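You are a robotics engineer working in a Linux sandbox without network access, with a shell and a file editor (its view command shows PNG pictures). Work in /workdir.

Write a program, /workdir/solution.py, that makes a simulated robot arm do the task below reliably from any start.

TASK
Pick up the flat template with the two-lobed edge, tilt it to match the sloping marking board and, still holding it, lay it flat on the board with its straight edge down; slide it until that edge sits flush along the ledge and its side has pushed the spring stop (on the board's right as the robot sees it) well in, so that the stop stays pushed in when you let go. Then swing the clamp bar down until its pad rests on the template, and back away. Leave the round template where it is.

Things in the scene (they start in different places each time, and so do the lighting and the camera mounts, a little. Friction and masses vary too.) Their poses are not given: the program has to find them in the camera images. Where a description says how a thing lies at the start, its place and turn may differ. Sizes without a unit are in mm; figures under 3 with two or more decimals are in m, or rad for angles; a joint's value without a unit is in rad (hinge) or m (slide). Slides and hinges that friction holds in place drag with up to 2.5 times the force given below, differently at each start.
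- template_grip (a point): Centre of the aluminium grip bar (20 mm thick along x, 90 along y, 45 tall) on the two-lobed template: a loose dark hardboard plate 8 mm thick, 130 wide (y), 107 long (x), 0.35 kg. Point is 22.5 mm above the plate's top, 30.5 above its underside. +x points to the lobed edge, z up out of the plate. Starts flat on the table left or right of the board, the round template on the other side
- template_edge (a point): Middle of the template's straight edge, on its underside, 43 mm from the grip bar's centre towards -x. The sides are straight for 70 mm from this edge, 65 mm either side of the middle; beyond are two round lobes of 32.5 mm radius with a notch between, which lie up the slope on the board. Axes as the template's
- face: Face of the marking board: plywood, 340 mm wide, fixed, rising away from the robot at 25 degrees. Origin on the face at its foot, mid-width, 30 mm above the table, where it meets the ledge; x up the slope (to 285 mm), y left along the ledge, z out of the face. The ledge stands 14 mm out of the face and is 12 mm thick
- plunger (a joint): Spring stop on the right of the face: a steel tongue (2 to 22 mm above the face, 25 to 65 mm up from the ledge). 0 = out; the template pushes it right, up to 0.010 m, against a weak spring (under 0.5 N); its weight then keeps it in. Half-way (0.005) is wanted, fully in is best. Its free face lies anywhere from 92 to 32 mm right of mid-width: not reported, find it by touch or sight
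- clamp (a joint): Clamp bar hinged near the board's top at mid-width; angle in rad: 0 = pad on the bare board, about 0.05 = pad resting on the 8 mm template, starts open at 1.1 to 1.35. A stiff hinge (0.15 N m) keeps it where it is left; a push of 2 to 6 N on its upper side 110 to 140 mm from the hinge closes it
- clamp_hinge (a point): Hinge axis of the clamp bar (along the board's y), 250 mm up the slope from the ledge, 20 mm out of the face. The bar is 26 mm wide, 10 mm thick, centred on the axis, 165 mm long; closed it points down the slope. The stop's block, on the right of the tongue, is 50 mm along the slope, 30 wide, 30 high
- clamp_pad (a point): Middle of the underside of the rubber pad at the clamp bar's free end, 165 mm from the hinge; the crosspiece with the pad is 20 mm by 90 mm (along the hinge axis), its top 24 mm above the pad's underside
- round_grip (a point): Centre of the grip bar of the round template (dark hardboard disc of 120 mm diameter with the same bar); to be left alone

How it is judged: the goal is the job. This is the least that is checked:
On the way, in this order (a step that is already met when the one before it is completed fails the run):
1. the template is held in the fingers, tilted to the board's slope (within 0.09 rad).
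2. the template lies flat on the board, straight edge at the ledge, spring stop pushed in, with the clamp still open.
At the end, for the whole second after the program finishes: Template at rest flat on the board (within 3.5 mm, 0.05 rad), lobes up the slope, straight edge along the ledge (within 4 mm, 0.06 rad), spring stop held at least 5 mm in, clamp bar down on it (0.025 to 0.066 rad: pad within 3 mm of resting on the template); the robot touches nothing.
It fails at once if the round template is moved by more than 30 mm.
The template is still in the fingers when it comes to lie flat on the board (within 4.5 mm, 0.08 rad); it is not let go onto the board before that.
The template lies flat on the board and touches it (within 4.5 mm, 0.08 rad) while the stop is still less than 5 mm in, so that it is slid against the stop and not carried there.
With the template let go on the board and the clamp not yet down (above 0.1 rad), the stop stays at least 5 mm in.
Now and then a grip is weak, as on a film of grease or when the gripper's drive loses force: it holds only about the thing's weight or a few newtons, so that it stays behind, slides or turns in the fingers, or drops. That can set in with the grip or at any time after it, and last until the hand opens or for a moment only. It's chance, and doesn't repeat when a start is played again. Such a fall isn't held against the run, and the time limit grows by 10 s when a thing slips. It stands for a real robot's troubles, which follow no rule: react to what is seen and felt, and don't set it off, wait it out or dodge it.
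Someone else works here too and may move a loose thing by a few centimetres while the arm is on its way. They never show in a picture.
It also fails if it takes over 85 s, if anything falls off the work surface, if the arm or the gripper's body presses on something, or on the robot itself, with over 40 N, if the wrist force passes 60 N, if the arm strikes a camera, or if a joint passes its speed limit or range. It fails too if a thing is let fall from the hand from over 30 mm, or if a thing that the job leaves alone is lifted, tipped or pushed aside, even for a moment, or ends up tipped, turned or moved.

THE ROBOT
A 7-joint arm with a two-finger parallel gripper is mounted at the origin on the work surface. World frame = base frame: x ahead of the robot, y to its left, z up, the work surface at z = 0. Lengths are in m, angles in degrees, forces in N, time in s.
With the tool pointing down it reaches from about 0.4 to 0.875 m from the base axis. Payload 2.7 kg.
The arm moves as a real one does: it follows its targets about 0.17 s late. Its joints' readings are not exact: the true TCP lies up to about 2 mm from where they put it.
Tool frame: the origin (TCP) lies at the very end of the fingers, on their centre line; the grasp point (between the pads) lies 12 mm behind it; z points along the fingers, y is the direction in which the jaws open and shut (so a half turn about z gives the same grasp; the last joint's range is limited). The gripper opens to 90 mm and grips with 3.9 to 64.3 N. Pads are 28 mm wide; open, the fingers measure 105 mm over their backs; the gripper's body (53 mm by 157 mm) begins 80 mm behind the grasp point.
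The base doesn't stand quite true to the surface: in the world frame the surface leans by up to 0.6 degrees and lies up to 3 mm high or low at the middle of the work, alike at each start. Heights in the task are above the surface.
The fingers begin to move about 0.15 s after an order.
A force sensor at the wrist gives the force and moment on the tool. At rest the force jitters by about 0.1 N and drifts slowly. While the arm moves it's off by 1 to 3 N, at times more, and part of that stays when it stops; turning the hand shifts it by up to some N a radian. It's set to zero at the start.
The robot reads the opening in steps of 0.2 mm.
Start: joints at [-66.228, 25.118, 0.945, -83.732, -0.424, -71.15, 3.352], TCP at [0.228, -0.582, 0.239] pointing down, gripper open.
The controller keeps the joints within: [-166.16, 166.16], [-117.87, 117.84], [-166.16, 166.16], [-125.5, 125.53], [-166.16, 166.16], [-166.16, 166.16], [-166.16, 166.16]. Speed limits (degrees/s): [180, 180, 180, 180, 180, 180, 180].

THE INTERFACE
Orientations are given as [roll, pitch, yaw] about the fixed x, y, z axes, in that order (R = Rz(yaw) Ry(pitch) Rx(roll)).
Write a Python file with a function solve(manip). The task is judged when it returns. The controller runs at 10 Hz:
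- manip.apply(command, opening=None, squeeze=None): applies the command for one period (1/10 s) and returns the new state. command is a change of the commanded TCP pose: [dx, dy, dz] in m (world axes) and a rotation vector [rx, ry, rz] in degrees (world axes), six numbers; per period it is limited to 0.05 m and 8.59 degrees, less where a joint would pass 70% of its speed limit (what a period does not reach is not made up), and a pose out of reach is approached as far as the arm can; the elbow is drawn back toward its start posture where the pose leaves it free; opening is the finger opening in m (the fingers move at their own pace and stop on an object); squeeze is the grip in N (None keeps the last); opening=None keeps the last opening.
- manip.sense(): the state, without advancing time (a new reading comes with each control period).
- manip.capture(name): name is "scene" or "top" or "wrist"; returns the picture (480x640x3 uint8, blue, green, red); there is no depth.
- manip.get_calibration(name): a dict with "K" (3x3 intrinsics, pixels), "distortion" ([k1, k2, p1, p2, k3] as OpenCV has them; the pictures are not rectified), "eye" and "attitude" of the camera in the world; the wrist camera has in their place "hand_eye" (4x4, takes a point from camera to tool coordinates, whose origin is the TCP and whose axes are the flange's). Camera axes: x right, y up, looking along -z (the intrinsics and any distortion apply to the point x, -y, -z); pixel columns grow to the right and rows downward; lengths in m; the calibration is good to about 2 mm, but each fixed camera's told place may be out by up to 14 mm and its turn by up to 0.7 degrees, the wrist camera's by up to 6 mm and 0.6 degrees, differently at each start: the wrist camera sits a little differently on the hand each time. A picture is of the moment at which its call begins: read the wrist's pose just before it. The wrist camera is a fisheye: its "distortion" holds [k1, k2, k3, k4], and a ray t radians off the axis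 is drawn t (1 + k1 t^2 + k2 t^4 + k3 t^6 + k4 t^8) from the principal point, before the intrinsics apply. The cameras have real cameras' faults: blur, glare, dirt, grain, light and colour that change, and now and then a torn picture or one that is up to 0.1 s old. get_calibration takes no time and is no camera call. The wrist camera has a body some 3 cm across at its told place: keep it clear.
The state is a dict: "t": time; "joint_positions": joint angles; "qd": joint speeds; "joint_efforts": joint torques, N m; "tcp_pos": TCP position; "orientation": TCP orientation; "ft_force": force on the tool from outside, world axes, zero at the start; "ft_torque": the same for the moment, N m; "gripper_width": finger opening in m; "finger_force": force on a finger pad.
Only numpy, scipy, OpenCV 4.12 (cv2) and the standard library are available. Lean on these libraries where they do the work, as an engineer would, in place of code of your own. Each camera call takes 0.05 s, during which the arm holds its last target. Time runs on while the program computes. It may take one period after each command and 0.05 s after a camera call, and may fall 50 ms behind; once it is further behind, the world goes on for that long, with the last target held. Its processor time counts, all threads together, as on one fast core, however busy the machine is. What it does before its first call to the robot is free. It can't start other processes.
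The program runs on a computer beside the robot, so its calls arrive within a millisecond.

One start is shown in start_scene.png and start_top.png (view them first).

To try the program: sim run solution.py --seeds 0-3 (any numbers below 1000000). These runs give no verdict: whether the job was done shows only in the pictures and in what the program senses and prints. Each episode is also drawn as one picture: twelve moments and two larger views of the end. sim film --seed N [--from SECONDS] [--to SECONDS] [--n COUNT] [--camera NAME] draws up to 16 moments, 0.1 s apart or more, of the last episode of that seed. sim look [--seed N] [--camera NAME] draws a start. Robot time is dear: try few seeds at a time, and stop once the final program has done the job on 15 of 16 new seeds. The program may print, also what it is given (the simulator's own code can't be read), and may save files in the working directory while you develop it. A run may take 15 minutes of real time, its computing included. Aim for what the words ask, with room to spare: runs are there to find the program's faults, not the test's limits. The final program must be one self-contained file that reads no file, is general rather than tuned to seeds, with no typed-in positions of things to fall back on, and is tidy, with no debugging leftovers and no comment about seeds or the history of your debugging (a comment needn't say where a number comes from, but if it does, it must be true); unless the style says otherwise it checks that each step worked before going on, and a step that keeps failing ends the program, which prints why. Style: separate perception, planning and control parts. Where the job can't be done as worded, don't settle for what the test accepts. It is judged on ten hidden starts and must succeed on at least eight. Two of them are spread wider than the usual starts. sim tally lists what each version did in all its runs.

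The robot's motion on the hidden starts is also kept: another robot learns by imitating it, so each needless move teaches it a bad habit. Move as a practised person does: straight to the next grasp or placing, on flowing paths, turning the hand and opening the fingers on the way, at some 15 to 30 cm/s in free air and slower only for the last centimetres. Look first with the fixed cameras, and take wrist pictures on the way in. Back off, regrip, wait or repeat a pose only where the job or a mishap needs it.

View /workdir/start_scene.png

View /workdir/start_top.png

```bash
cd /workdir; ls -la; sim --help; sim run --help; sim look --help; sim film --help; nproc; python3 -c "import cv2, scipy; print(cv2.__version__, scipy.__version__)"
```

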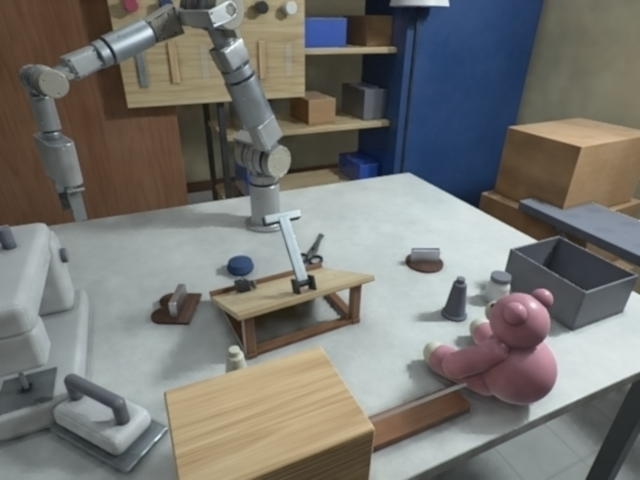

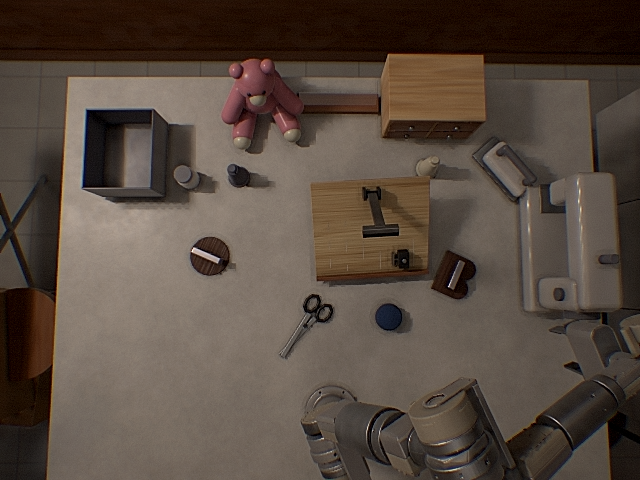

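```text
total 792
drwxr-xr-x  3 agent agent   4096 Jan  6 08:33 .
drwxr-xr-x 23 root  root    4096 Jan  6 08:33 ..
drwxr-xr-x  2 agent agent   4096 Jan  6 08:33 pics
-rw-r--r--  1 agent agent 338067 Jan  1  1970 start_scene.png
-rw-r--r--  1 agent agent 455341 Jan  1  1970 start_top.png
usage: sim [-h] {run,look,film,tally} ...

positional arguments:
  {run,look,film,tally}

options:
  -h, --help            show this help message and exit
usage: sim run [-h] [--seeds SEEDS] [--film] program

positional arguments:
  program

options:
  -h, --help     show this help message and exit
  --seeds SEEDS
  --film
usage: sim look [-h] [--seed SEED] [--camera CAMERA]

options:
  -h, --help       show this help message and exit
  --seed SEED
  --camera CAMERA
usage: sim film [-h] [--seed SEED] [--from START] [--to STOP] [--n N]
                [--camera CAMERA]

options:
  -h, --help       show this help message and exit
  --seed SEED
  --from START
  --to STOP
  --n N
  --camera CAMERA
4
4.12.0 1.16.1
```

```bash
cd /workdir; ls pics; for s in 0 1 2 3; do sim look --seed $s --camera top; done; sim look --seed 0 --camera wrist; sim look --seed 0; ls pics
mkdir -p d; cat > probe.py <<'E'
import numpy as np, cv2, pickle, time
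def solve(m):
    s=m.sense(); print(s)
    D={'s':s}
    for n in ['top','scene','wrist']:
        D[n]=[m.capture(n) for _ in range(3)]; D[n+'_c']=m.get_calibration(n); print(n,D[n+'_c'])
    pickle.dump(D,open('/workdir/d/p_%d.pkl'%int(time.time()*1000),'wb'))
E
sim run probe.py --seeds 0; ls d
```

```text
picture: /workdir/pics/look_1.png
picture: /workdir/pics/look_2.png
picture: /workdir/pics/look_3.png
picture: /workdir/pics/look_4.png
picture: /workdir/pics/look_5.png
picture: /workdir/pics/look_6.png
look_1.png
look_2.png
look_3.png
look_4.png
look_5.png
look_6.png
seed 0: ran (1.75 s)
  peaks (forces smoothed over 0.04 s; joint_speed as a share of its limit): {'wrist_N': 0.03, 'joint_speed': 0.0}
  printed:
    {'t': 0.0, 'joint_positions': array([-66.22836084,  25.16952801,   0.94980527, -83.78093046,
            -0.41666641, -71.15065377,   3.35254069]), 'qd': array([-0.04276666, -0.01743124, -0.03430635, -0.02605096,  0.03880949,
            0.07817682,  0.00677907]), 'joint_efforts': array([-1.44976283e-01, -2.87175452e+01, -1.10770629e+00,  1.13742491e+01,
           -5.53127694e-01, -1.52455083e-02,  5.02791455e-02]), 'tcp_pos': array([ 0.22810378, -0.58144079,  0.23760322]), 'orientation': array([-1.79995880e+02,  9.80020858e-02, -6.85859602e+01]), 'ft_force': array([0., 0., 0.]), 'ft_torque': array([-0.00345562, -0.00223522, -0.0051978 ]), 'finger_force': 0.0, 'gripper_width': 0.089679}
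    top {'K': array([[431.4       ,   0.        , 329.14666667],
           [  0.        , 430.93333333, 240.1       ],
           [  0.        ,   0.        ,   1.        ]]), 'distortion': array([-5.457e-02,  6.415e-02,  2.800e-04, -1.000e-05, -2.073e-02]), 'eye': array([0.39148306, 0.00737608, 1.30845536]), 'attitude': array([  6.75376255,  -0.29378569, -90.74744247])}
    scene {'K': array([[425.88,   0.  , 319.5 ],
           [  0.  , 425.88, 239.5 ],
           [  0.  ,   0.  ,   1.  ]]), 'distortion': array([-0.05,  0.06,  0.  ,  0.  ,  0.  ]), 'eye': array([ 1.36352677, -0.4133531 ,  0.74319072]), 'attitude': array([59.39369838, -0.37458527, 63.60155903])}
    wrist {'K': array([[248.5  ,   0.   , 316.248],
           [  0.   , 248.508, 242.588],
           [  0.   ,   0.   ,   1.   ]]), 'distortion': array([-0.02451, -0.00063,  0.00284, -0.00151]), 'hand_eye': array([[ 4.46367431e-05,  9.65368803e-01,  2.60889003e-01,
             7.67845537e-02],
           [ 9.99999692e-01,  1.61500405e-04, -7.68695421e-04,
             9.83173563e-03],
           [-7.84208258e-04,  2.60888956e-01, -9.65368498e-01,
            -1.79177764e-01],
           [ 0.00000000e+00,  0.00000000e+00,  0.00000000e+00,
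             1.00000000e+00]])}
1 run
p_1799224496753.pkl
```

```bash
cd /workdir; python3 -c "
import cv2,numpy as np
I=[cv2.imread(f'pics/look_{i}.png') for i in range(1,7)]
print([i.shape for i in I])
cv2.imwrite('d/a.png',np.vstack([np.hstack(I[0:2]),np.hstack(I[2:4])]))
"; ls pics
```

View /workdir/d/a.png

View /workdir/pics/look_5.png

View /workdir/pics/look_6.png

```text
[(480, 640, 3), (480, 640, 3), (480, 640, 3), (480, 640, 3), (480, 640, 3), (480, 640, 3)]
look_1.png
look_2.png
look_3.png
look_4.png
look_5.png
look_6.png
```

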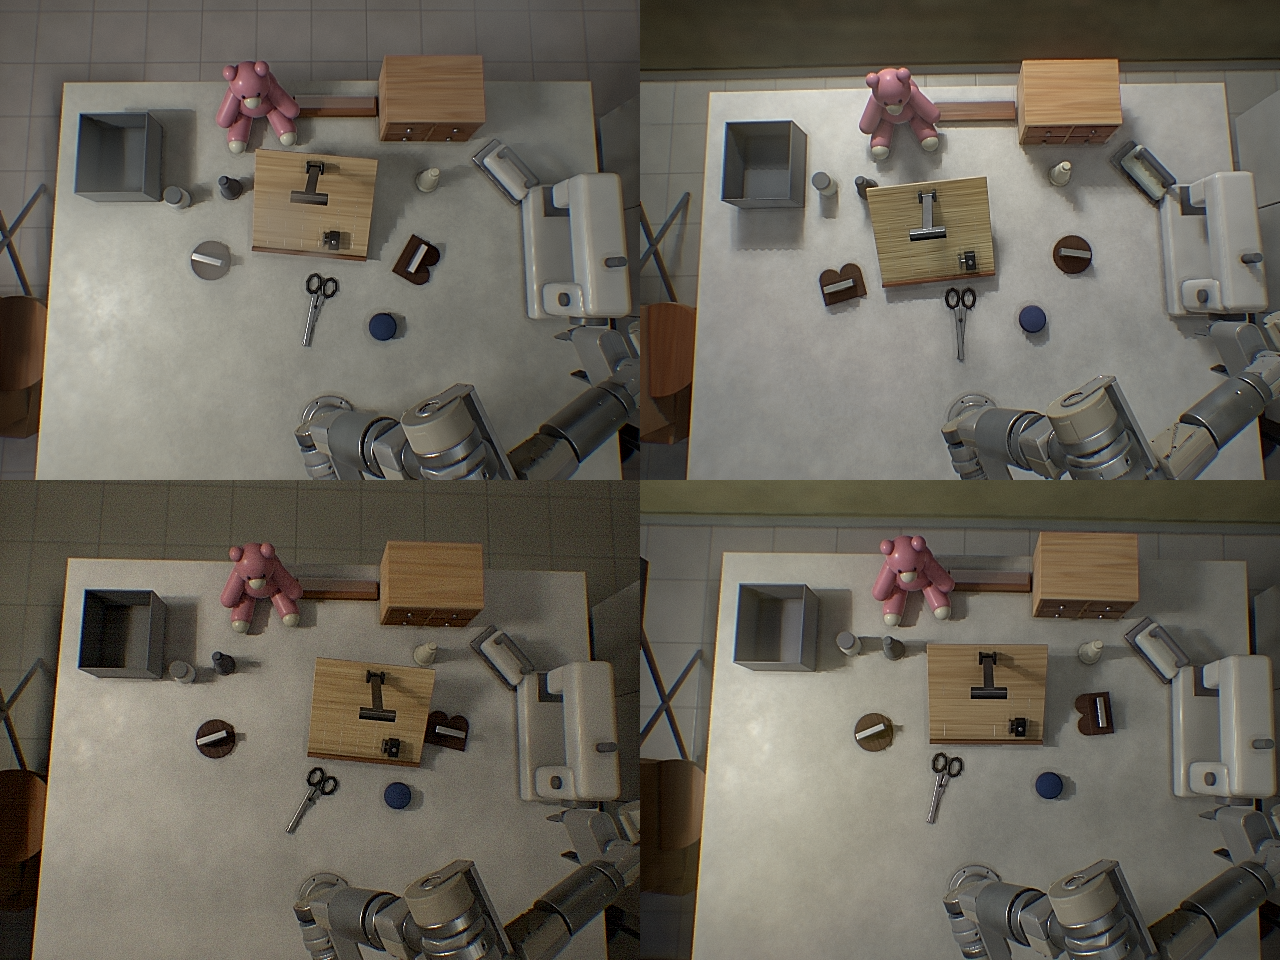

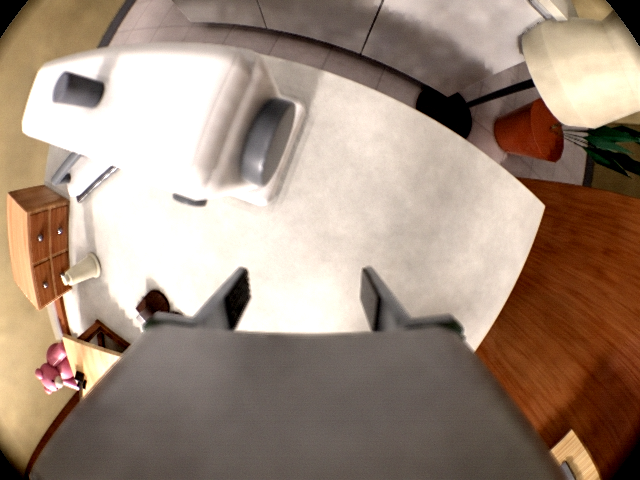

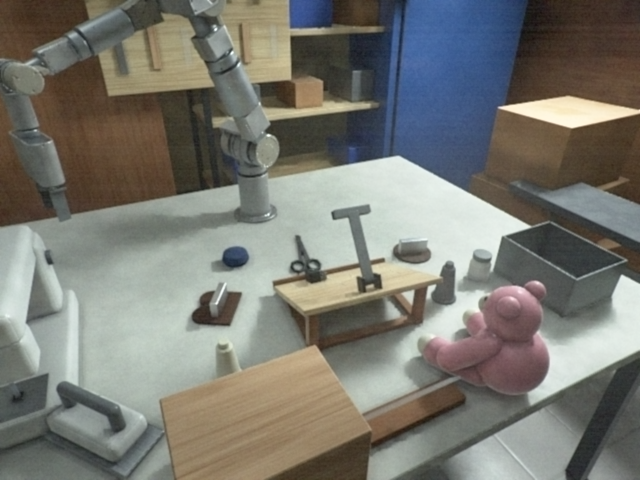

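```bash
cd /workdir; rm d/*.pkl; cat > probe.py <<'E'
import numpy as np, cv2, pickle, time
def solve(m):
    s=m.sense()
    D={'s':s}
    for n in ['top','scene','wrist']:
        D[n]=[m.capture(n) for _ in range(2)]; D[n+'_c']=m.get_calibration(n)
    pickle.dump(D,open('/workdir/d/p_%d.pkl'%int(time.time()*1000),'wb'))
    print(D['top_c']['eye'],D['top_c']['attitude'],D['wrist_c']['hand_eye'][:3,3])
E
for s in $(seq 0 15); do sim run probe.py --seeds $s | grep '\['; mv d/p_*.pkl d/s$s.pkl; done; ls d pics
python3 -c "
import cv2,numpy as np,pickle
I=[pickle.load(open(f'd/s{i}.pkl','rb'))['top'][0][110:370,130:530] for i in range(4,16)]
cv2.imwrite('d/a.png',np.vstack([np.hstack(I[k:k+4]) for k in (0,4,8)]))
"
```

View /workdir/d/a.png

```text
    [0.39148306 0.00737608 1.30845536] [  6.75376255  -0.29378569 -90.74744247] [ 0.07678455  0.00983174 -0.17917776]
    [0.36399016 0.02102502 1.32293578] [  7.32103035   0.26982955 -91.13076713] [ 0.07678497  0.00982842 -0.17918368]
    [0.38234201 0.03420978 1.33724904] [  7.2309895   -1.6263292  -89.25128007] [ 0.07677566  0.00983162 -0.17919393]
    [0.39444534 0.01790683 1.33661167] [ 5.31002695e+00 -2.08496451e-02 -8.86442387e+01] [ 0.07678226  0.00983215 -0.17918098]
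    [0.36668725 0.00676034 1.32290048] [  7.45807018   0.67109494 -89.6123415 ] [ 0.07678808  0.00982573 -0.1791836 ]
    [0.37816118 0.03021819 1.3129056 ] [  6.60958813  -1.19680881 -91.24109245] [ 0.07677521  0.00983403 -0.17918983]
    [0.4017379  0.00624935 1.32127977] [  6.00566269  -0.62943614 -89.09648932] [ 0.07678489  0.00982927 -0.17918211]
    [0.35886346 0.00731612 1.3090435 ] [  7.91451375   0.50561364 -88.08133316] [ 0.07679029  0.00982309 -0.17918503]
    [0.39990301 0.02307147 1.32573827] [  5.88326684  -1.83615129 -88.84964584] [ 0.0767761   0.00983187 -0.17919263]
    [0.38351947 0.0222171  1.3316909 ] [  7.48290443  -0.34625142 -91.73147234] [ 0.07677752  0.00982866 -0.17919663]
    [0.40548056 0.00397169 1.33517974] [  4.50724835  -0.37342738 -88.72162092] [ 0.07678318  0.00983026 -0.17918314]
    [0.37065484 0.01016296 1.33685065] [  6.74806339   0.57505592 -90.24243395] [ 0.07678074  0.00982598 -0.17919627]
    [0.38355556 0.0259995  1.31688006] [  6.75316507  -0.85196318 -89.98689605] [ 0.07677797  0.0098354  -0.17918211]
    [0.4022303  0.01841735 1.33639973] [  6.04869387   0.09801198 -90.67282486] [ 0.07677611  0.00982857 -0.1791994 ]
    [0.398114   0.02505121 1.32475182] [  4.93258436  -0.82460031 -88.43065619] [ 0.07677836  0.0098332  -0.17918582]
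    [0.37988076 0.02140183 1.3343459 ] [  6.33528489   0.22361198 -88.97535646] [ 0.07678369  0.00983363 -0.17917552]
d:
a.png
s0.pkl
s1.pkl
s10.pkl
s11.pkl
s12.pkl
s13.pkl
s14.pkl
s15.pkl
s2.pkl
s3.pkl
s4.pkl
s5.pkl
s6.pkl
s7.pkl
s8.pkl
s9.pkl

pics:
look_1.png
look_2.png
look_3.png
look_4.png
look_5.png
look_6.png
```

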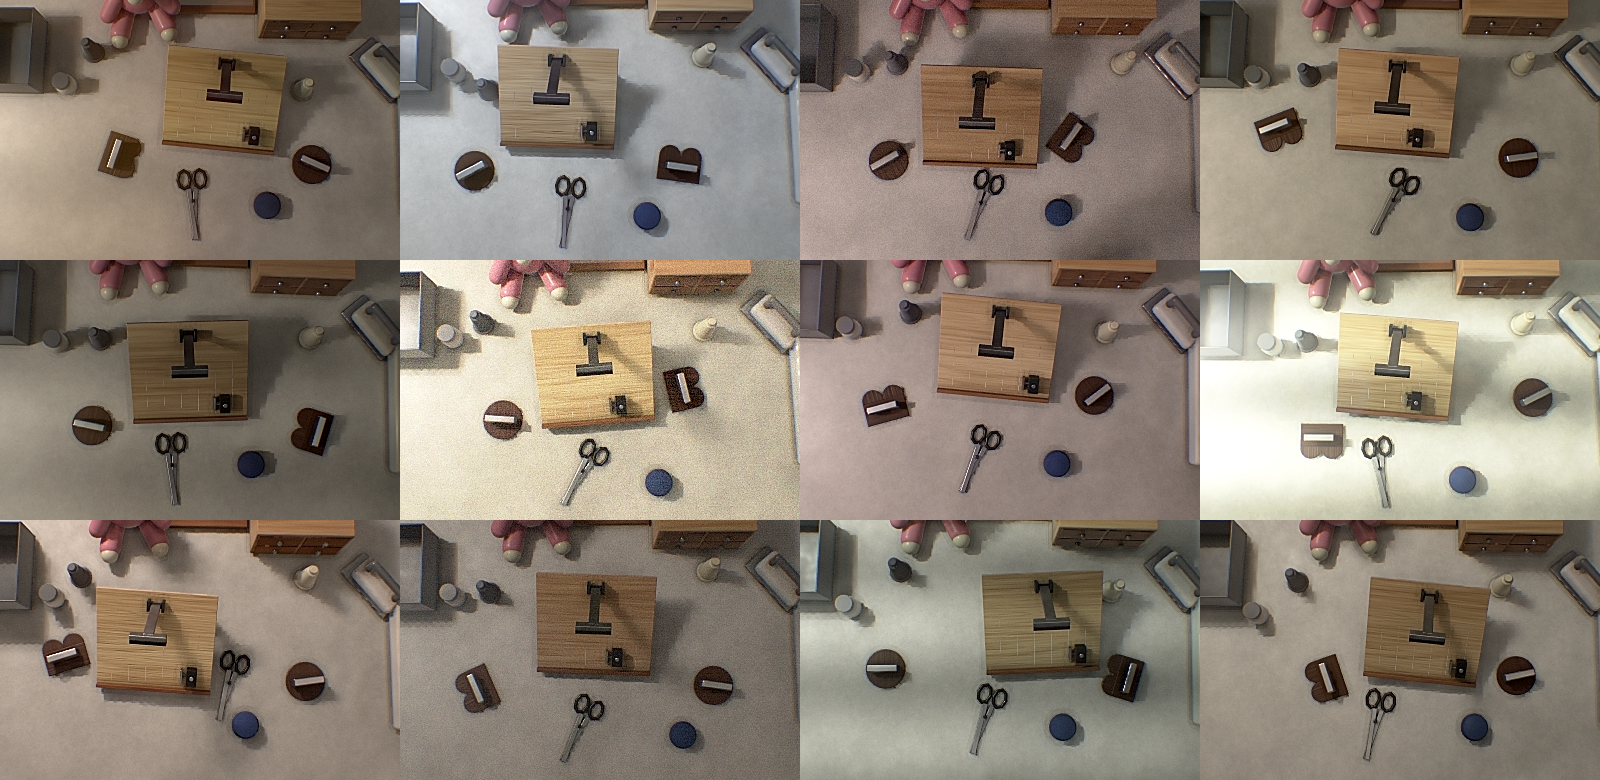

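```bash
cd /workdir; python3 -c "
import cv2,numpy as np,pickle
L=lambda i:pickle.load(open(f'd/s{i}.pkl','rb'))
a=cv2.resize(L(7)['top'][0][140:300,170:430],None,fx=4,fy=4,interpolation=cv2.INTER_CUBIC)
b=cv2.resize(L(7)['scene'][0][190:350,190:450],None,fx=4,fy=4,interpolation=cv2.INTER_CUBIC)
cv2.imwrite('d/a.png',np.vstack([a,b]))
"
```

View /workdir/d/a.png

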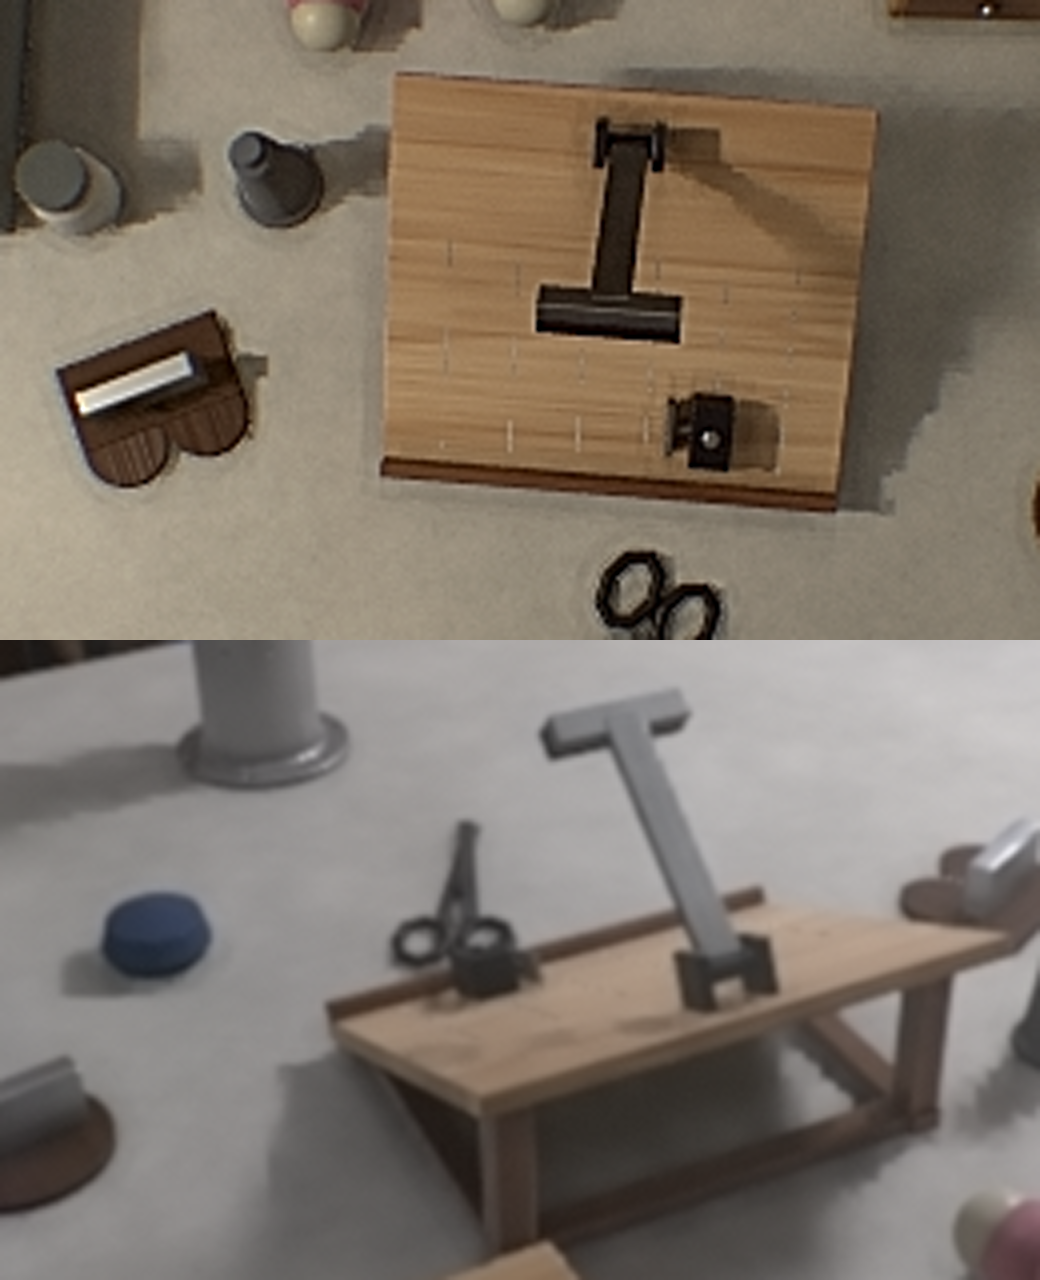

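```bash
cd /workdir; cat > per.py <<'E'
from dataclasses import dataclass

import cv2
import numpy as np
from scipy.optimize import least_squares
from scipy.spatial.transform import Rotation

cv2.setNumThreads(1)

# ---------------------------------------------------------------------------
# Geometry of the things (m, rad) and rigid-body helpers
# ---------------------------------------------------------------------------
# Template frame: middle of the straight edge on the underside, x to the lobes.
PLATE_THICK, PLATE_HALF, PLATE_SIDE, PLATE_LENGTH = 0.008, 0.065, 0.070, 0.107
LOBE_RADIUS, DISC_RADIUS = 0.0325, 0.060
BAR_X, BAR_HALF_THICK, BAR_HALF_LENGTH, BAR_TOP = 0.043, 0.010, 0.045, 0.053
# Board frame: foot of the face at mid-width, x up the slope, z out of the face.
SLOPE, FOOT_HEIGHT = np.radians(25), 0.030
FACE_LENGTH, FACE_HALF = 0.285, 0.170
LEDGE_THICK, LEDGE_HEIGHT = 0.012, 0.014
HINGE = np.array([0.250, 0.0, 0.020])
CLAMP_LENGTH, CLAMP_HALF_WIDTH, CLAMP_HALF_THICK = 0.165, 0.013, 0.005

X, Y, Z = np.eye(3)


def pose(position=(0, 0, 0), rotvec=(0, 0, 0)):
    matrix = np.eye(4)
    matrix[:3, :3] = Rotation.from_rotvec(np.asarray(rotvec, float)).as_matrix()
    matrix[:3, 3] = position
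    return matrix


def euler_pose(position, degrees):
    return pose(position, Rotation.from_euler("xyz", degrees, degrees=True).as_rotvec())


def transform(matrix, points):
    return np.asarray(points) @ matrix[:3, :3].T + matrix[:3, 3]


def rotvec_of(matrix):
    return Rotation.from_matrix(matrix[:3, :3]).as_rotvec()


def heading(matrix):
    return np.arctan2(matrix[1, 0], matrix[0, 0])


inv = np.linalg.inv
FACE_ON_STAND = pose(FOOT_HEIGHT * Z, -SLOPE * Y)


# ---------------------------------------------------------------------------
# Perception
# ---------------------------------------------------------------------------
@dataclass
class Shape:
    """Sample points on a thing's edges, and the boxes of it that can hide them."""
    points: np.ndarray      # (n, 3)
    faces: np.ndarray       # (n, 2, 3) normals of the two faces that meet at each point
    dark: np.ndarray        # (n,) the edge shows only in outline, darker than what is behind
    boxes: list             # (frame, low corner, high corner)

    def __add__(self, other):
        return Shape(np.vstack([self.points, other.points]), np.vstack([self.faces, other.faces]),
                     np.r_[self.dark, other.dark], self.boxes + other.boxes)

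    def moved(self, matrix):
        return Shape(transform(matrix, self.points), self.faces @ matrix[:3, :3].T, self.dark,
                     [(matrix @ frame, low, high) for frame, low, high in self.boxes])


def edge(points, face_a, face_b, dark):
    faces = np.stack([np.broadcast_to(f, points.shape) for f in (face_a, face_b)], axis=1)
    return Shape(points, faces, np.full(len(points), dark), [])


def spaced(start, end, step):
    count = max(2, round(np.linalg.norm(np.subtract(end, start)) / step))
    return np.linspace(start, end, 2 * count + 1)[1::2]


def join(shapes):
    return sum(shapes[1:], shapes[0])


def box(low, high, step, dark, top_only=False):
    corners = np.array([low, high], float)
    parts = []
    for along, a, b in ((0, 1, 2), (1, 0, 2), (2, 0, 1)):
        for i, j in ((0, 0), (0, 1), (1, 0), (1, 1)):
            if top_only and (along == 2 or j == 0):
                continue
            ends = corners.copy()
            ends[:, a], ends[:, b] = corners[i, a], corners[j, b]
            parts.append(edge(spaced(*ends, step), (2 * i - 1) * np.eye(3)[a], (2 * j - 1) * np.eye(3)[b], dark))
    shape = join(parts)
    shape.boxes = [(np.eye(4), corners[0], corners[1])]
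    return shape


def plate(outline):
    """A dark plate with the grip bar, from (points, outward normals) pieces of its outline."""
    parts = [edge(points + height * Z, normals, face, True)
             for points, normals in outline for height, face in ((0, -Z), (PLATE_THICK, Z))]
    return join(parts) + box((BAR_X - BAR_HALF_THICK, -BAR_HALF_LENGTH, PLATE_THICK),
                             (BAR_X + BAR_HALF_THICK, BAR_HALF_LENGTH, BAR_TOP), 0.012, False, True)


def arc(centre, radius, first, last, count):
    angles = np.radians(np.linspace(first, last, count))
    normals = np.column_stack([np.cos(angles), np.sin(angles), np.zeros(count)])
    return np.asarray(centre) + radius * normals, normals


def lobed_template():
    outline = [(spaced((0, -PLATE_HALF, 0), (0, PLATE_HALF, 0), 0.007), -X)]
    for side in (-1, 1):
        outline.append((spaced((0, side * PLATE_HALF, 0), (PLATE_SIDE, side * PLATE_HALF, 0), 0.007), side * Y))
        outline.append(arc((PLATE_LENGTH - LOBE_RADIUS, side * LOBE_RADIUS, 0), LOBE_RADIUS,
                           -side * 65, side * 85, 15))
    return plate(outline)


def marking_board():
    top_left, top_right = (FACE_LENGTH, FACE_HALF, 0), (FACE_LENGTH, -FACE_HALF, 0)
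    return join([edge(spaced(top_left, top_right, 0.014), Z, X, False),
                 edge(spaced((0, FACE_HALF, 0), top_left, 0.010), Z, Y, False),
                 edge(spaced((0, -FACE_HALF, 0), top_right, 0.010), Z, -Y, False),
                 box((-LEDGE_THICK, -FACE_HALF, 0), (0, FACE_HALF, LEDGE_HEIGHT), 0.014, True)])


TEMPLATE = lobed_template()
ROUND_TEMPLATE = plate([arc((BAR_X, 0, 0), DISC_RADIUS, 0, 353, 54)])
BOARD = marking_board().moved(FACE_ON_STAND)


class View:
    """One picture with the camera that took it."""

    def __init__(self, image, calibration, tool=None):
        self.matrix, self.distortion = calibration["K"], calibration["distortion"]
        self.fisheye = "hand_eye" in calibration
        camera = (tool @ calibration["hand_eye"] if self.fisheye
                  else euler_pose(calibration["eye"], calibration["attitude"]))
        self.eye = camera[:3, 3]
        self.from_world = inv(camera @ pose(rotvec=np.pi * X))
        self.hiding = []
        # Log brightness and two log colour ratios: their steps do not depend on the light.
        levels = cv2.log(cv2.GaussianBlur(image.astype(np.float32), (0, 0), 0.8) + 12)
        self.image = cv2.transform(levels, np.array([[1 / 3, 1 / 3, 1 / 3], [-1, 0, 1], [-0.5, 1, -0.5]]))

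    def project(self, points):
        local = transform(self.from_world, points).reshape(-1, 1, 3)
        local[..., 2] = np.maximum(local[..., 2], 0.01)
        lens = cv2.fisheye if self.fisheye else cv2
        return lens.projectPoints(local, np.zeros(3), np.zeros(3), self.matrix, self.distortion)[0][:, 0]

    def sample(self, pixels):
        return cv2.remap(self.image, pixels.astype(np.float32), None, cv2.INTER_LINEAR,
                         borderMode=cv2.BORDER_REPLICATE)

    def blocked(self, points, boxes):
        """Which points have one of the boxes between them and the camera."""
        hidden = np.zeros(len(points), bool)
        for frame, low, high in boxes:
            to_box = inv(frame)
            start = transform(to_box, points)
            ray = transform(to_box, self.eye) - start + 1e-12
            hits = np.stack([(low - start) / ray, (high - start) / ray])
            hidden |= np.maximum(hits.min(0).max(1), 0) + 0.002 < np.minimum(hits.max(0).min(1), 1)
        return hidden

    def edges(self, shape):
        """The edge points of a placed shape that show: index, pixel and outward unit normal."""
        sight = self.eye - shape.points
        facing = np.einsum("nfk,nk->nf", shape.faces, sight) > 0
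        shows = np.where(shape.dark, facing.sum(1) == 1, facing.any(1))
        index = np.flatnonzero(shows & ~self.blocked(shape.points, shape.boxes + self.hiding))
        if len(index) == 0:
            return index, np.zeros((0, 2)), np.zeros((0, 2))
        points, faces = shape.points[index], shape.faces[index]
        across = np.cross(np.cross(faces[:, 0], faces[:, 1]), sight[index])
        across *= np.sign(np.sum(across * faces.sum(1), axis=1))[:, None]
        pixels, along, out = self.project(np.vstack([
            points, points + 0.001 * np.cross(faces[:, 0], faces[:, 1]), points + 0.001 * across])).reshape(3, -1, 2)
        normals = (along - pixels) @ np.array([[0, 1], [-1, 0]])
        normals *= np.sign(np.sum(normals * (out - pixels), axis=1))[:, None]
        normals /= np.linalg.norm(normals, axis=1, keepdims=True) + 1e-12
        inside = np.all((pixels > 4) & (pixels < np.array(self.image.shape[1::-1]) - 5), axis=1)
        return index[inside], pixels[inside], normals[inside]

    def contrast(self, pixels, normals, dark, offsets):
        """Evidence from 0 to 1 for an edge at each offset (pixels) along each normal."""
        centres = pixels[:, None] + offsets[None, :, None] * normals[:, None]
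        normal = normals[:, None]
        tangent = 1.5 * normal[..., ::-1] * (1, -1)
        step = sum(self.sample(centres + normal + k * tangent) - self.sample(centres - normal + k * tangent)
                   for k in (-1, 0, 1)) / 3
        strength = np.linalg.norm(step, axis=2) * np.where(dark[:, None], step[..., 0] > 0, 1)
        return strength / (strength + 0.15)


def search(view, shape, plane, low, high, turns, keep, cell=0.004):
    """The best few poses of a shape that stands on a plane, within a rectangle of it."""
    margin = np.linalg.norm(shape.points[:, :2], axis=1).max() + cell
    origin = np.asarray(low) - margin
    size = np.ceil((np.subtract(high, low) + 2 * margin) / cell).astype(int) + 2
    span = np.ceil(np.subtract(high, low) / cell).astype(int)
    tangents = np.cross(shape.faces[:, 0], shape.faces[:, 1])
    use = (shape.faces[:, :, 2].max(1) > 0.5) & (np.abs(tangents[:, 2]) < 0.7)
    points, dark = shape.points[use], shape.dark[use]
    outward = np.cross(tangents[use], Z)
    outward *= np.sign(np.sum(outward * shape.faces[use].sum(1), axis=1))[:, None]
    bearings = np.arctan2(outward[:, 1], outward[:, 0])
    layers = np.round(points[:, 2] / 0.025).astype(int)
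    maps = {layer: edge_maps(view, plane @ pose((*origin, points[layers == layer, 2].mean())), size, cell)
            for layer in set(layers)}
    scores = np.zeros((len(turns), *span), np.float32)
    for score, turn in zip(scores, turns):
        cells = np.round((transform(pose(rotvec=turn * Z), points)[:, :2] + margin) / cell).astype(int)
        bins = np.round((bearings + turn) / (np.pi / 8)).astype(int) % 16
        for (i, j), layer, direction, is_dark in zip(cells, layers, bins, dark):
            score += maps[layer][direction if is_dark else 16 + direction % 8][i:i + span[0], j:j + span[1]]
    found = []
    for _ in range(keep):
        k, i, j = np.unravel_index(scores.argmax(), scores.shape)
        found.append(plane @ pose((low[0] + i * cell, low[1] + j * cell, 0), turns[k] * Z))
        alike = np.cos(turns - turns[k]) > np.cos(0.4)
        scores[alike, max(i - 4, 0):i + 5, max(j - 4, 0):j + 5] = -1
    return found


def edge_maps(view, corner, size, cell):
    """Edge evidence on a plane: 16 maps of dark-to-light directions, then 8 of any contrast."""
    coarse = (size + 7) // 8 + 1
    grid = (np.indices((*coarse, 1)).reshape(3, -1).T * 8 + (3.5, 3.5, 0)) * cell
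    pixels = view.project(transform(corner, grid)).reshape(*coarse, 2).astype(np.float32)
    fine = view.sample(cv2.resize(pixels, None, fx=16, fy=16))
    flat = cv2.resize(fine, None, fx=0.5, fy=0.5, interpolation=cv2.INTER_AREA)[:size[0], :size[1]]
    dx, dy = cv2.Sobel(flat, -1, 0, 1, scale=0.25), cv2.Sobel(flat, -1, 1, 0, scale=0.25)
    total = np.ones((1, 3))
    xx, xy, yy = (cv2.transform(product, total) for product in (dx * dx, dx * dy, dy * dy))
    norm = 1 / (np.sqrt(xx + yy) + 0.15)
    signed, either = [None] * 16, []
    for k in range(8):
        c, s = float(np.cos(k * np.pi / 8)), float(np.sin(k * np.pi / 8))
        evidence = (c * c * xx + 2 * c * s * xy + s * s * yy) * norm * norm
        lighter = c * dx[..., 0] + s * dy[..., 0] > 0
        signed[k], signed[k + 8] = evidence * lighter, evidence * ~lighter
        either.append(evidence)
    return [cv2.blur(cv2.dilate(m, np.ones((3, 3))), (2, 2)) * 0.5 + m * 0.5 for m in signed + either]


@dataclass
class Fit:
    pose: np.ndarray
    support: float      # share of the edge points in view that lie on an edge of the picture
    count: int          # edge points in view


def refine(view, shape, start, freedom, reaches=(6, 4, 3, 2)):
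    """Fit a shape to the picture's edges. freedom: allowed spread of its x, y, z and three turns."""
    freedom = np.asarray(freedom, float)
    free = np.flatnonzero(freedom)

    def placed(values):
        change = np.zeros(6)
        change[free] = values * freedom[free]
        return start @ pose(change[:3], change[3:])

    values = np.zeros(len(free))
    for reach in reaches:
        index, pixels, normals = view.edges(shape.moved(placed(values)))
        if len(index) < 12:
            return Fit(start, 0.0, len(index))
        offsets = np.arange(-reach, reach + 0.1, 0.25)
        evidence = view.contrast(pixels, normals, shape.dark[index], offsets)
        best = np.argmax(evidence * (1 - 0.15 * (offsets / reach) ** 2), axis=1)
        weights = evidence[np.arange(len(best)), best]
        targets = pixels + offsets[best, None] * normals

        def residuals(trial):
            misses = np.sum((view.project(transform(placed(trial), shape.points[index])) - targets) * normals, axis=1)
            return np.r_[misses * weights, 0.5 * trial]

        values = least_squares(residuals, values, loss="cauchy", f_scale=0.15 * reach, max_nfev=4).x
    index, pixels, normals = view.edges(shape.moved(placed(values)))
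    if len(index) < 12:
        return Fit(start, 0.0, len(index))
    offsets = np.arange(-4, 4.1, 0.5)
    evidence = view.contrast(pixels, normals, shape.dark[index], offsets)
    near = evidence[:, np.abs(offsets) <= 1].max(1)
    return Fit(placed(values), float(np.mean((near > 0.3) & (near >= 0.93 * evidence.max(1)))), len(index))
E
cat > t1.py <<'E'
from per import *
import pickle,time,sys
def draw(img,v,shape,T,col,k=1):
    i,p,n=v.edges(shape.moved(T))
    for q in p: cv2.circle(img,tuple(np.round((q+.5)*k-.5).astype(int)),1,col,-1)
if __name__=='__main__':
  out=[]
  for s in range(16):
    D=pickle.load(open(f'd/s{s}.pkl','rb'))
    t0=time.process_time()
    v=View(D['top'][0],D['top_c'])
    c=search(v,BOARD,np.eye(4),(0.3,-0.35),(0.75,0.35),np.radians(np.arange(-36,37,3)),3,0.005)
    fb=[refine(v,BOARD,T,[.02,.02,.01,0,0,.1]) for T in c]
    b=max(fb,key=lambda f:f.support)
    t1=time.process_time()
    c=search(v,TEMPLATE,np.eye(4),(0.25,-0.6),(0.9,0.6),np.radians(np.arange(0,360,8)),6)
    t2=time.process_time()
    ft=[refine(v,TEMPLATE,T,[.02,.02,0,0,0,.2],(3,2,2)) for T in c]
    t=max(ft,key=lambda f:f.support)
    t3=time.process_time()
    print(s,b.pose[:3,3].round(3),np.degrees(heading(b.pose)).round(1),[round(f.support,2) for f in fb],t.pose[:2,3].round(3),np.degrees(heading(t.pose)).round(),[round(f.support,2) for f in ft],np.diff([t0,t1,t2,t3]).round(2))
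    im=cv2.resize(D['top'][0],None,fx=2,fy=2); draw(im,v,BOARD,b.pose,(0,255,0),2); draw(im,v,TEMPLATE,t.pose,(0,0,255),2)
    out.append(im[260:620,340:980])
  cv2.imwrite('d/a.png',np.vstack([np.hstack(out[k:k+3]) for k in (0,3,9,12)]))
E
OMP_NUM_THREADS=1 python3 t1.py
```

View /workdir/d/a.png

```text
0 [0.513 0.059 0.003] -6.0 [1.0, 1.0, 0.52] [ 0.506 -0.222] -121.0 [1.0, 0.67, 0.99, 1.0, 0.61, 0.62] [0.12 0.07 0.04]
1 [ 0.425  0.12  -0.013] 5.2 [0.95, 0.95, 0.62] [0.357 0.403] 15.0 [1.0, 0.7, 1.0, 0.58, 1.0, 0.58] [0.1  0.06 0.04]
2 [ 0.439 -0.106  0.008] -4.9 [1.0, 0.37, 1.0] [ 0.476 -0.359] -12.0 [1.0, 0.75, 1.0, 0.64, 0.54, 0.61] [0.11 0.06 0.05]
3 [ 0.461 -0.031  0.004] 1.1 [1.0, 0.56, 0.51] [ 0.554 -0.42 ] 97.0 [1.0, 0.75, 1.0, 1.0, 0.58, 0.74] [0.1  0.07 0.04]
4 [ 0.495 -0.034 -0.017] -5.4 [0.98, 0.98, 0.57] [0.475 0.315] -106.0 [1.0, 0.69, 0.61, 0.99, 0.45, 0.48] [0.11 0.07 0.04]
5 [ 0.495  0.127 -0.012] -2.9 [0.98, 0.61, 0.98] [ 0.369 -0.233] -9.0 [1.0, 0.71, 1.0, 1.0, 0.74, 0.47] [0.11 0.07 0.04]
6 [ 0.444  0.052 -0.006] -1.1 [0.88, 0.49, 0.43] [ 0.549 -0.185] -126.0 [1.0, 0.76, 0.67, 0.78, 1.0, 0.55] [0.11 0.07 0.04]
7 [ 0.482  0.044 -0.003] -2.7 [1.0, 1.0, 0.47] [0.575 0.415] -156.0 [1.0, 0.74, 1.0, 0.39, 0.37, 0.76] [0.11 0.07 0.05]
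8 [ 0.455  0.01  -0.002] 3.0 [0.99, 0.54, 0.54] [ 0.405 -0.415] 73.0 [1.0, 0.76, 1.0, 0.72, 0.69, 0.57] [0.11 0.07 0.04]
9 [ 0.468  0.016 -0.005] 2.9 [0.92, 0.57, 0.45] [ 0.545 -0.202] -79.0 [1.0, 0.74, 1.0, 1.0, 0.7, 0.62] [0.11 0.07 0.05]
10 [0.502 0.018 0.   ] -4.4 [1.0, 0.54, 0.5] [0.408 0.336] 16.0 [1.0, 0.73, 0.39, 1.0, 0.44, 1.0] [0.12 0.07 0.05]
11 [ 0.463  0.045 -0.004] -5.1 [0.91, 0.6, 0.53] [0.426 0.261] 179.0 [0.97, 0.76, 0.42, 0.4, 0.43, 0.4] [0.11 0.07 0.05]
12 [ 0.43   0.144 -0.014] -4.1 [0.98, 0.61, 0.57] [0.478 0.402] 17.0 [1.0, 0.72, 0.64, 1.0, 0.99, 0.42] [0.11 0.07 0.04]
13 [0.485 0.038 0.002] -2.8 [0.99, 0.72, 0.98] [0.448 0.351] 114.0 [1.0, 0.69, 0.42, 0.57, 1.0, 0.42] [0.11 0.07 0.04]
14 [ 0.464 -0.122 -0.001] 4.0 [0.99, 0.62, 0.99] [ 0.427 -0.421] 74.0 [1.0, 0.74, 1.0, 0.7, 0.69, 0.67] [0.11 0.07 0.04]
15 [ 0.448 -0.034 -0.002] -5.0 [0.99, 0.56, 0.99] [0.452 0.206] 110.0 [1.0, 0.67, 1.0, 0.47, 0.46, 0.39] [0.11 0.07 0.05]
```

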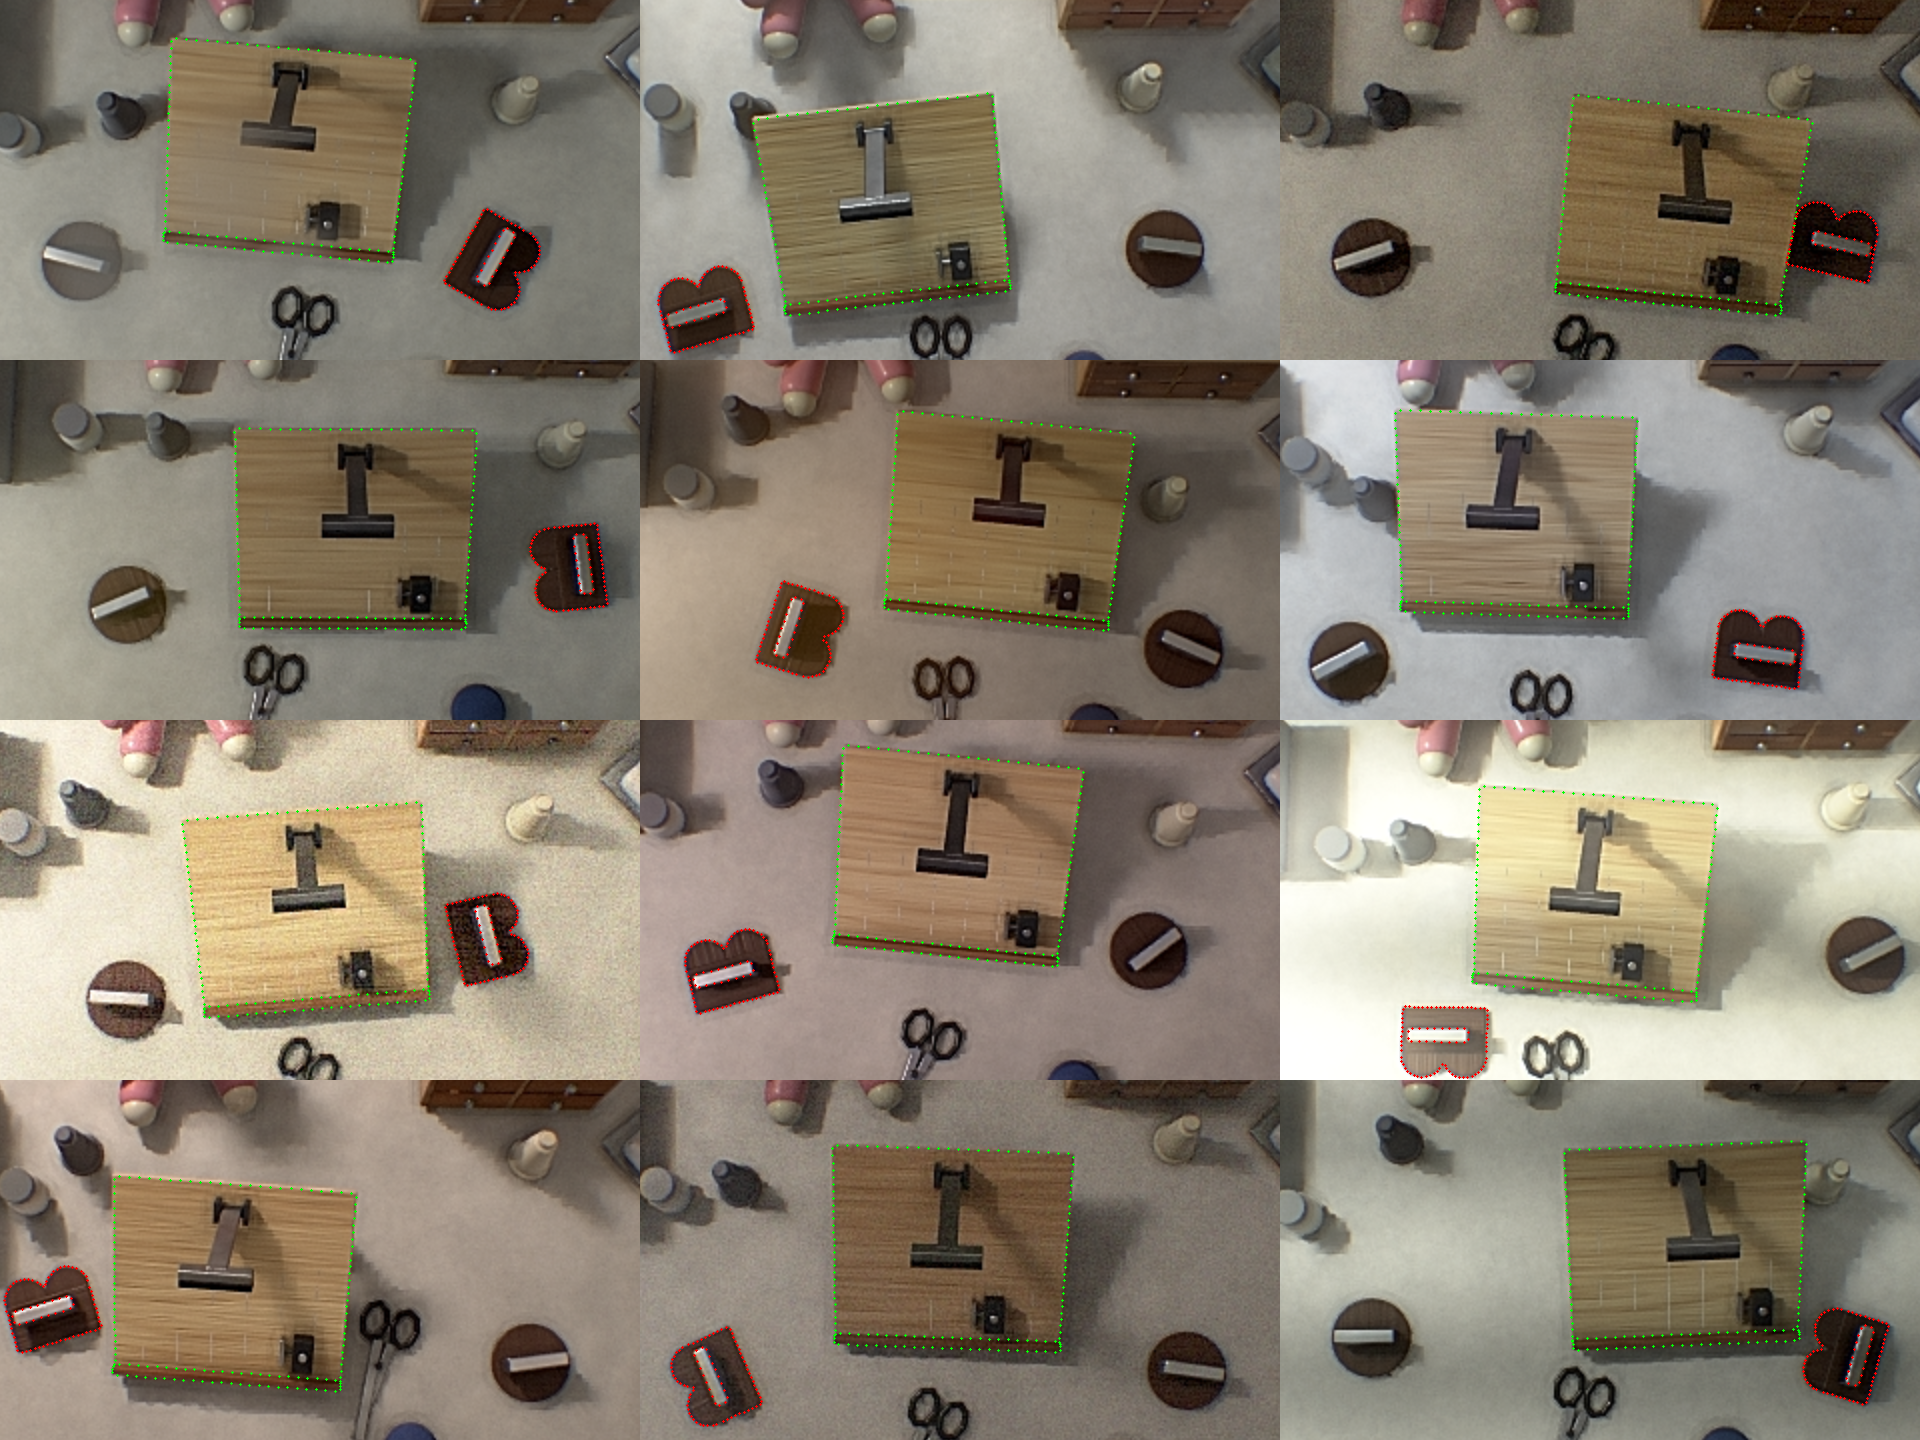

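```bash
cd /workdir; cat > ex1_body.py <<'E'
import pickle
from collections import deque
def coords(T,yaw_near):
    z=-T[:3,2]; ax=np.cross(Z,z); tilt=ax/(np.linalg.norm(ax)+1e-12)*np.arccos(np.clip(z[2],-1,1))
    yaw=heading(pose(rotvec=-tilt)@T); yaw=yaw_near+(yaw-yaw_near+np.pi)%(2*np.pi)-np.pi
    return np.r_[T[:3,3],tilt[:2],yaw]
def topose(c): return pose(c[:3],(c[3],c[4],0))@pose(rotvec=c[5]*Z)@pose(rotvec=np.pi*X)
def solve(m):
    LOG=[];PIC=[]
    s=m.sense(); cal=m.get_calibration('wrist')
    tool=lambda s:euler_pose(s['tcp_pos'],s['orientation'])
    v=View(m.capture('top'),m.get_calibration('top'))
    b=max([refine(v,BOARD,T,[.02,.02,0,0,0,.1]) for T in search(v,BOARD,np.eye(4),(0.3,-0.35),(0.75,0.35),np.radians(np.arange(-36,37,3)),3,0.005)],key=lambda f:f.support).pose
    t=max([refine(v,TEMPLATE,T,[.02,.02,0,0,0,.2],(3,2,2)) for T in search(v,TEMPLATE,np.eye(4),(0.25,-0.6),(0.9,0.6),np.radians(np.arange(0,360,8)),4)],key=lambda f:f.support).pose
    S={'c':coords(tool(s),0),'tag':''}
    def step(c,**k):
        A,B=topose(S['c']),topose(c); S['c']=c
        s=m.apply(np.r_[B[:3,3]-A[:3,3],np.degrees(rotvec_of(B@inv(A)))],**k); LOG.append((S['tag'],c,s)); return s
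    def pic():
        T=tool(m.sense()); im=m.capture('wrist'); PIC.append((S['tag'],m.sense()['t'],T,im)); return View(im,cal,T)
    def go(c,v=0.25,pics=False):
        c0=S['c'].copy(); n=int(max(np.linalg.norm((c-c0)[:3])/v,np.linalg.norm((c-c0)[3:])/0.9)*10)+3
        for i in range(1,n+1):
            step(c0+(c-c0)*(1-np.cos(np.pi*i/n))/2)
            if pics and i%4==0: pic()
    def wait(n,**k):
        for _ in range(n): s=step(S['c'],**k)
        return s
    def grasp(t,h): return t@pose((BAR_X,0,h),-np.pi/2*Z)@pose(rotvec=np.pi*X)
    S['tag']='appr'
    g=coords(grasp(t,0.24),-1.5); go(g,pics=True); wait(2,opening=0.06)
    g[2]=0.13; go(g,pics=True); wait(3); w=pic()
    f=max([refine(w,TEMPLATE,T,[.02,.02,0,0,0,.2],(10,6,3,2)) for T in search(w,TEMPLATE,np.eye(4),t[:2,3]-.07,t[:2,3]+.07,heading(t)+np.radians(np.arange(-24,25,6)),3)],key=lambda f:f.support)
    print(f.support,f.pose[:3,3]-t[:3,3]); d=f.pose[:3,3]-t[:3,3]; t=f.pose
    S['tag']='down'; go(coords(grasp(t,0.022),g[5]),0.12,True); wait(3); pic()
    S['tag']='close'; wait(12,opening=0.0,squeeze=45); pic()
    S['tag']='lift'; g=S['c'].copy(); g[2]=0.16; go(g,pics=True); wait(4); pic()
    F=pose(d)@b@FACE_ON_STAND
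    S['tag']='carry'; go(coords(grasp(F@pose((0.02,0.06,0.06)),0.022),-1.5),pics=True); wait(4); w=pic()
    f=refine(w,BOARD,pose(d)@b,[.02,.02,.01,0,0,.05],(20,12,6,3,2)); print(f.support,f.pose[:3,3]-(pose(d)@b)[:3,3],heading(f.pose)-heading(b))
    F=f.pose@FACE_ON_STAND
    go(coords(grasp(F@pose((0.018,0.055,0.014)),0.022),-1.5),0.1); s=wait(4); pic()
    for tag,dr,th in (('face',-F[:3,2],4),('ledge',-F[:3,0],6),('stop',-F[:3,1],8)):
        S['tag']=tag; f0=m.sense()['ft_force']
        for i in range(120):
            c=S['c'].copy(); c[:3]+=dr*(0.001 if tag!='stop' else 0.0015); s=step(c)
            if -(s['ft_force']-f0)@dr>th: break
        wait(5); pic()
        for i in range(30):
            if -(m.sense()['ft_force']-f0)@dr<2.5: break
            c=S['c'].copy(); c[:3]-=dr*0.0003; step(c); wait(1)
    S['tag']='open'; wait(8,opening=0.05); pic()
    c=S['c'].copy(); c[:3]+=F[:3,2]*0.15; go(c,pics=True); wait(3); pic()
    pickle.dump(dict(LOG=LOG,PIC=PIC,cal=cal,F=F,t=t,b=b),open('/workdir/d/ex.pkl','wb'))
E
cat per.py ex1_body.py > ex1.py; sim run ex1.py --seeds 1
cat > show.py <<'E'
from per import *
import pickle
D=pickle.load(open('d/ex.pkl','rb')); R=D['F'][:3,:3]
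np.set_printoptions(suppress=True,linewidth=200)
for tag,c,s in D['LOG']:
    print(tag,round(s['t'],2),((s['tcp_pos']-c[:3])@R*1000).round(1),(transform(inv(D['F']),s['tcp_pos'])*1000).round(1),(s['ft_force']@R).round(1),(s['ft_torque']@R).round(2),round(s['gripper_width'],4),round(s['finger_force'],1),s['joint_positions'].round()[[0,2,3,6]])
print([(i,p[0],round(p[1],1)) for i,p in enumerate(D['PIC'])])
E
python3 show.py | awk '($1!="appr" && $1!="carry") || NR%4==0'
```

```text
seed 1: stopped at 15.42 s: the force at the wrist passed 60 N (15.42 s, 0.23 s of it while the program computed)
  peaks (forces smoothed over 0.04 s; joint_speed as a share of its limit): {'wrist_N': 61.41, 'joint_speed': 0.53}
  printed:
    0.7865168539325843 [ 0.01448763 -0.01393695  0.        ]
    0.6764705882352942 [-7.60719699e-05  1.72537207e-03  5.02609206e-03] 0.00504556099366768
seed 1 drawn, picture: /workdir/pics/film_18_1.png
1 run
Traceback (most recent call last):
  File "/workdir/show.py", line 3, in <module>
    D=pickle.load(open('d/ex.pkl','rb')); R=D['F'][:3,:3]
                  ~~~~^^^^^^^^^^^^^^^^^
FileNotFoundError: [Errno 2] No such file or directory: 'd/ex.pkl'
```

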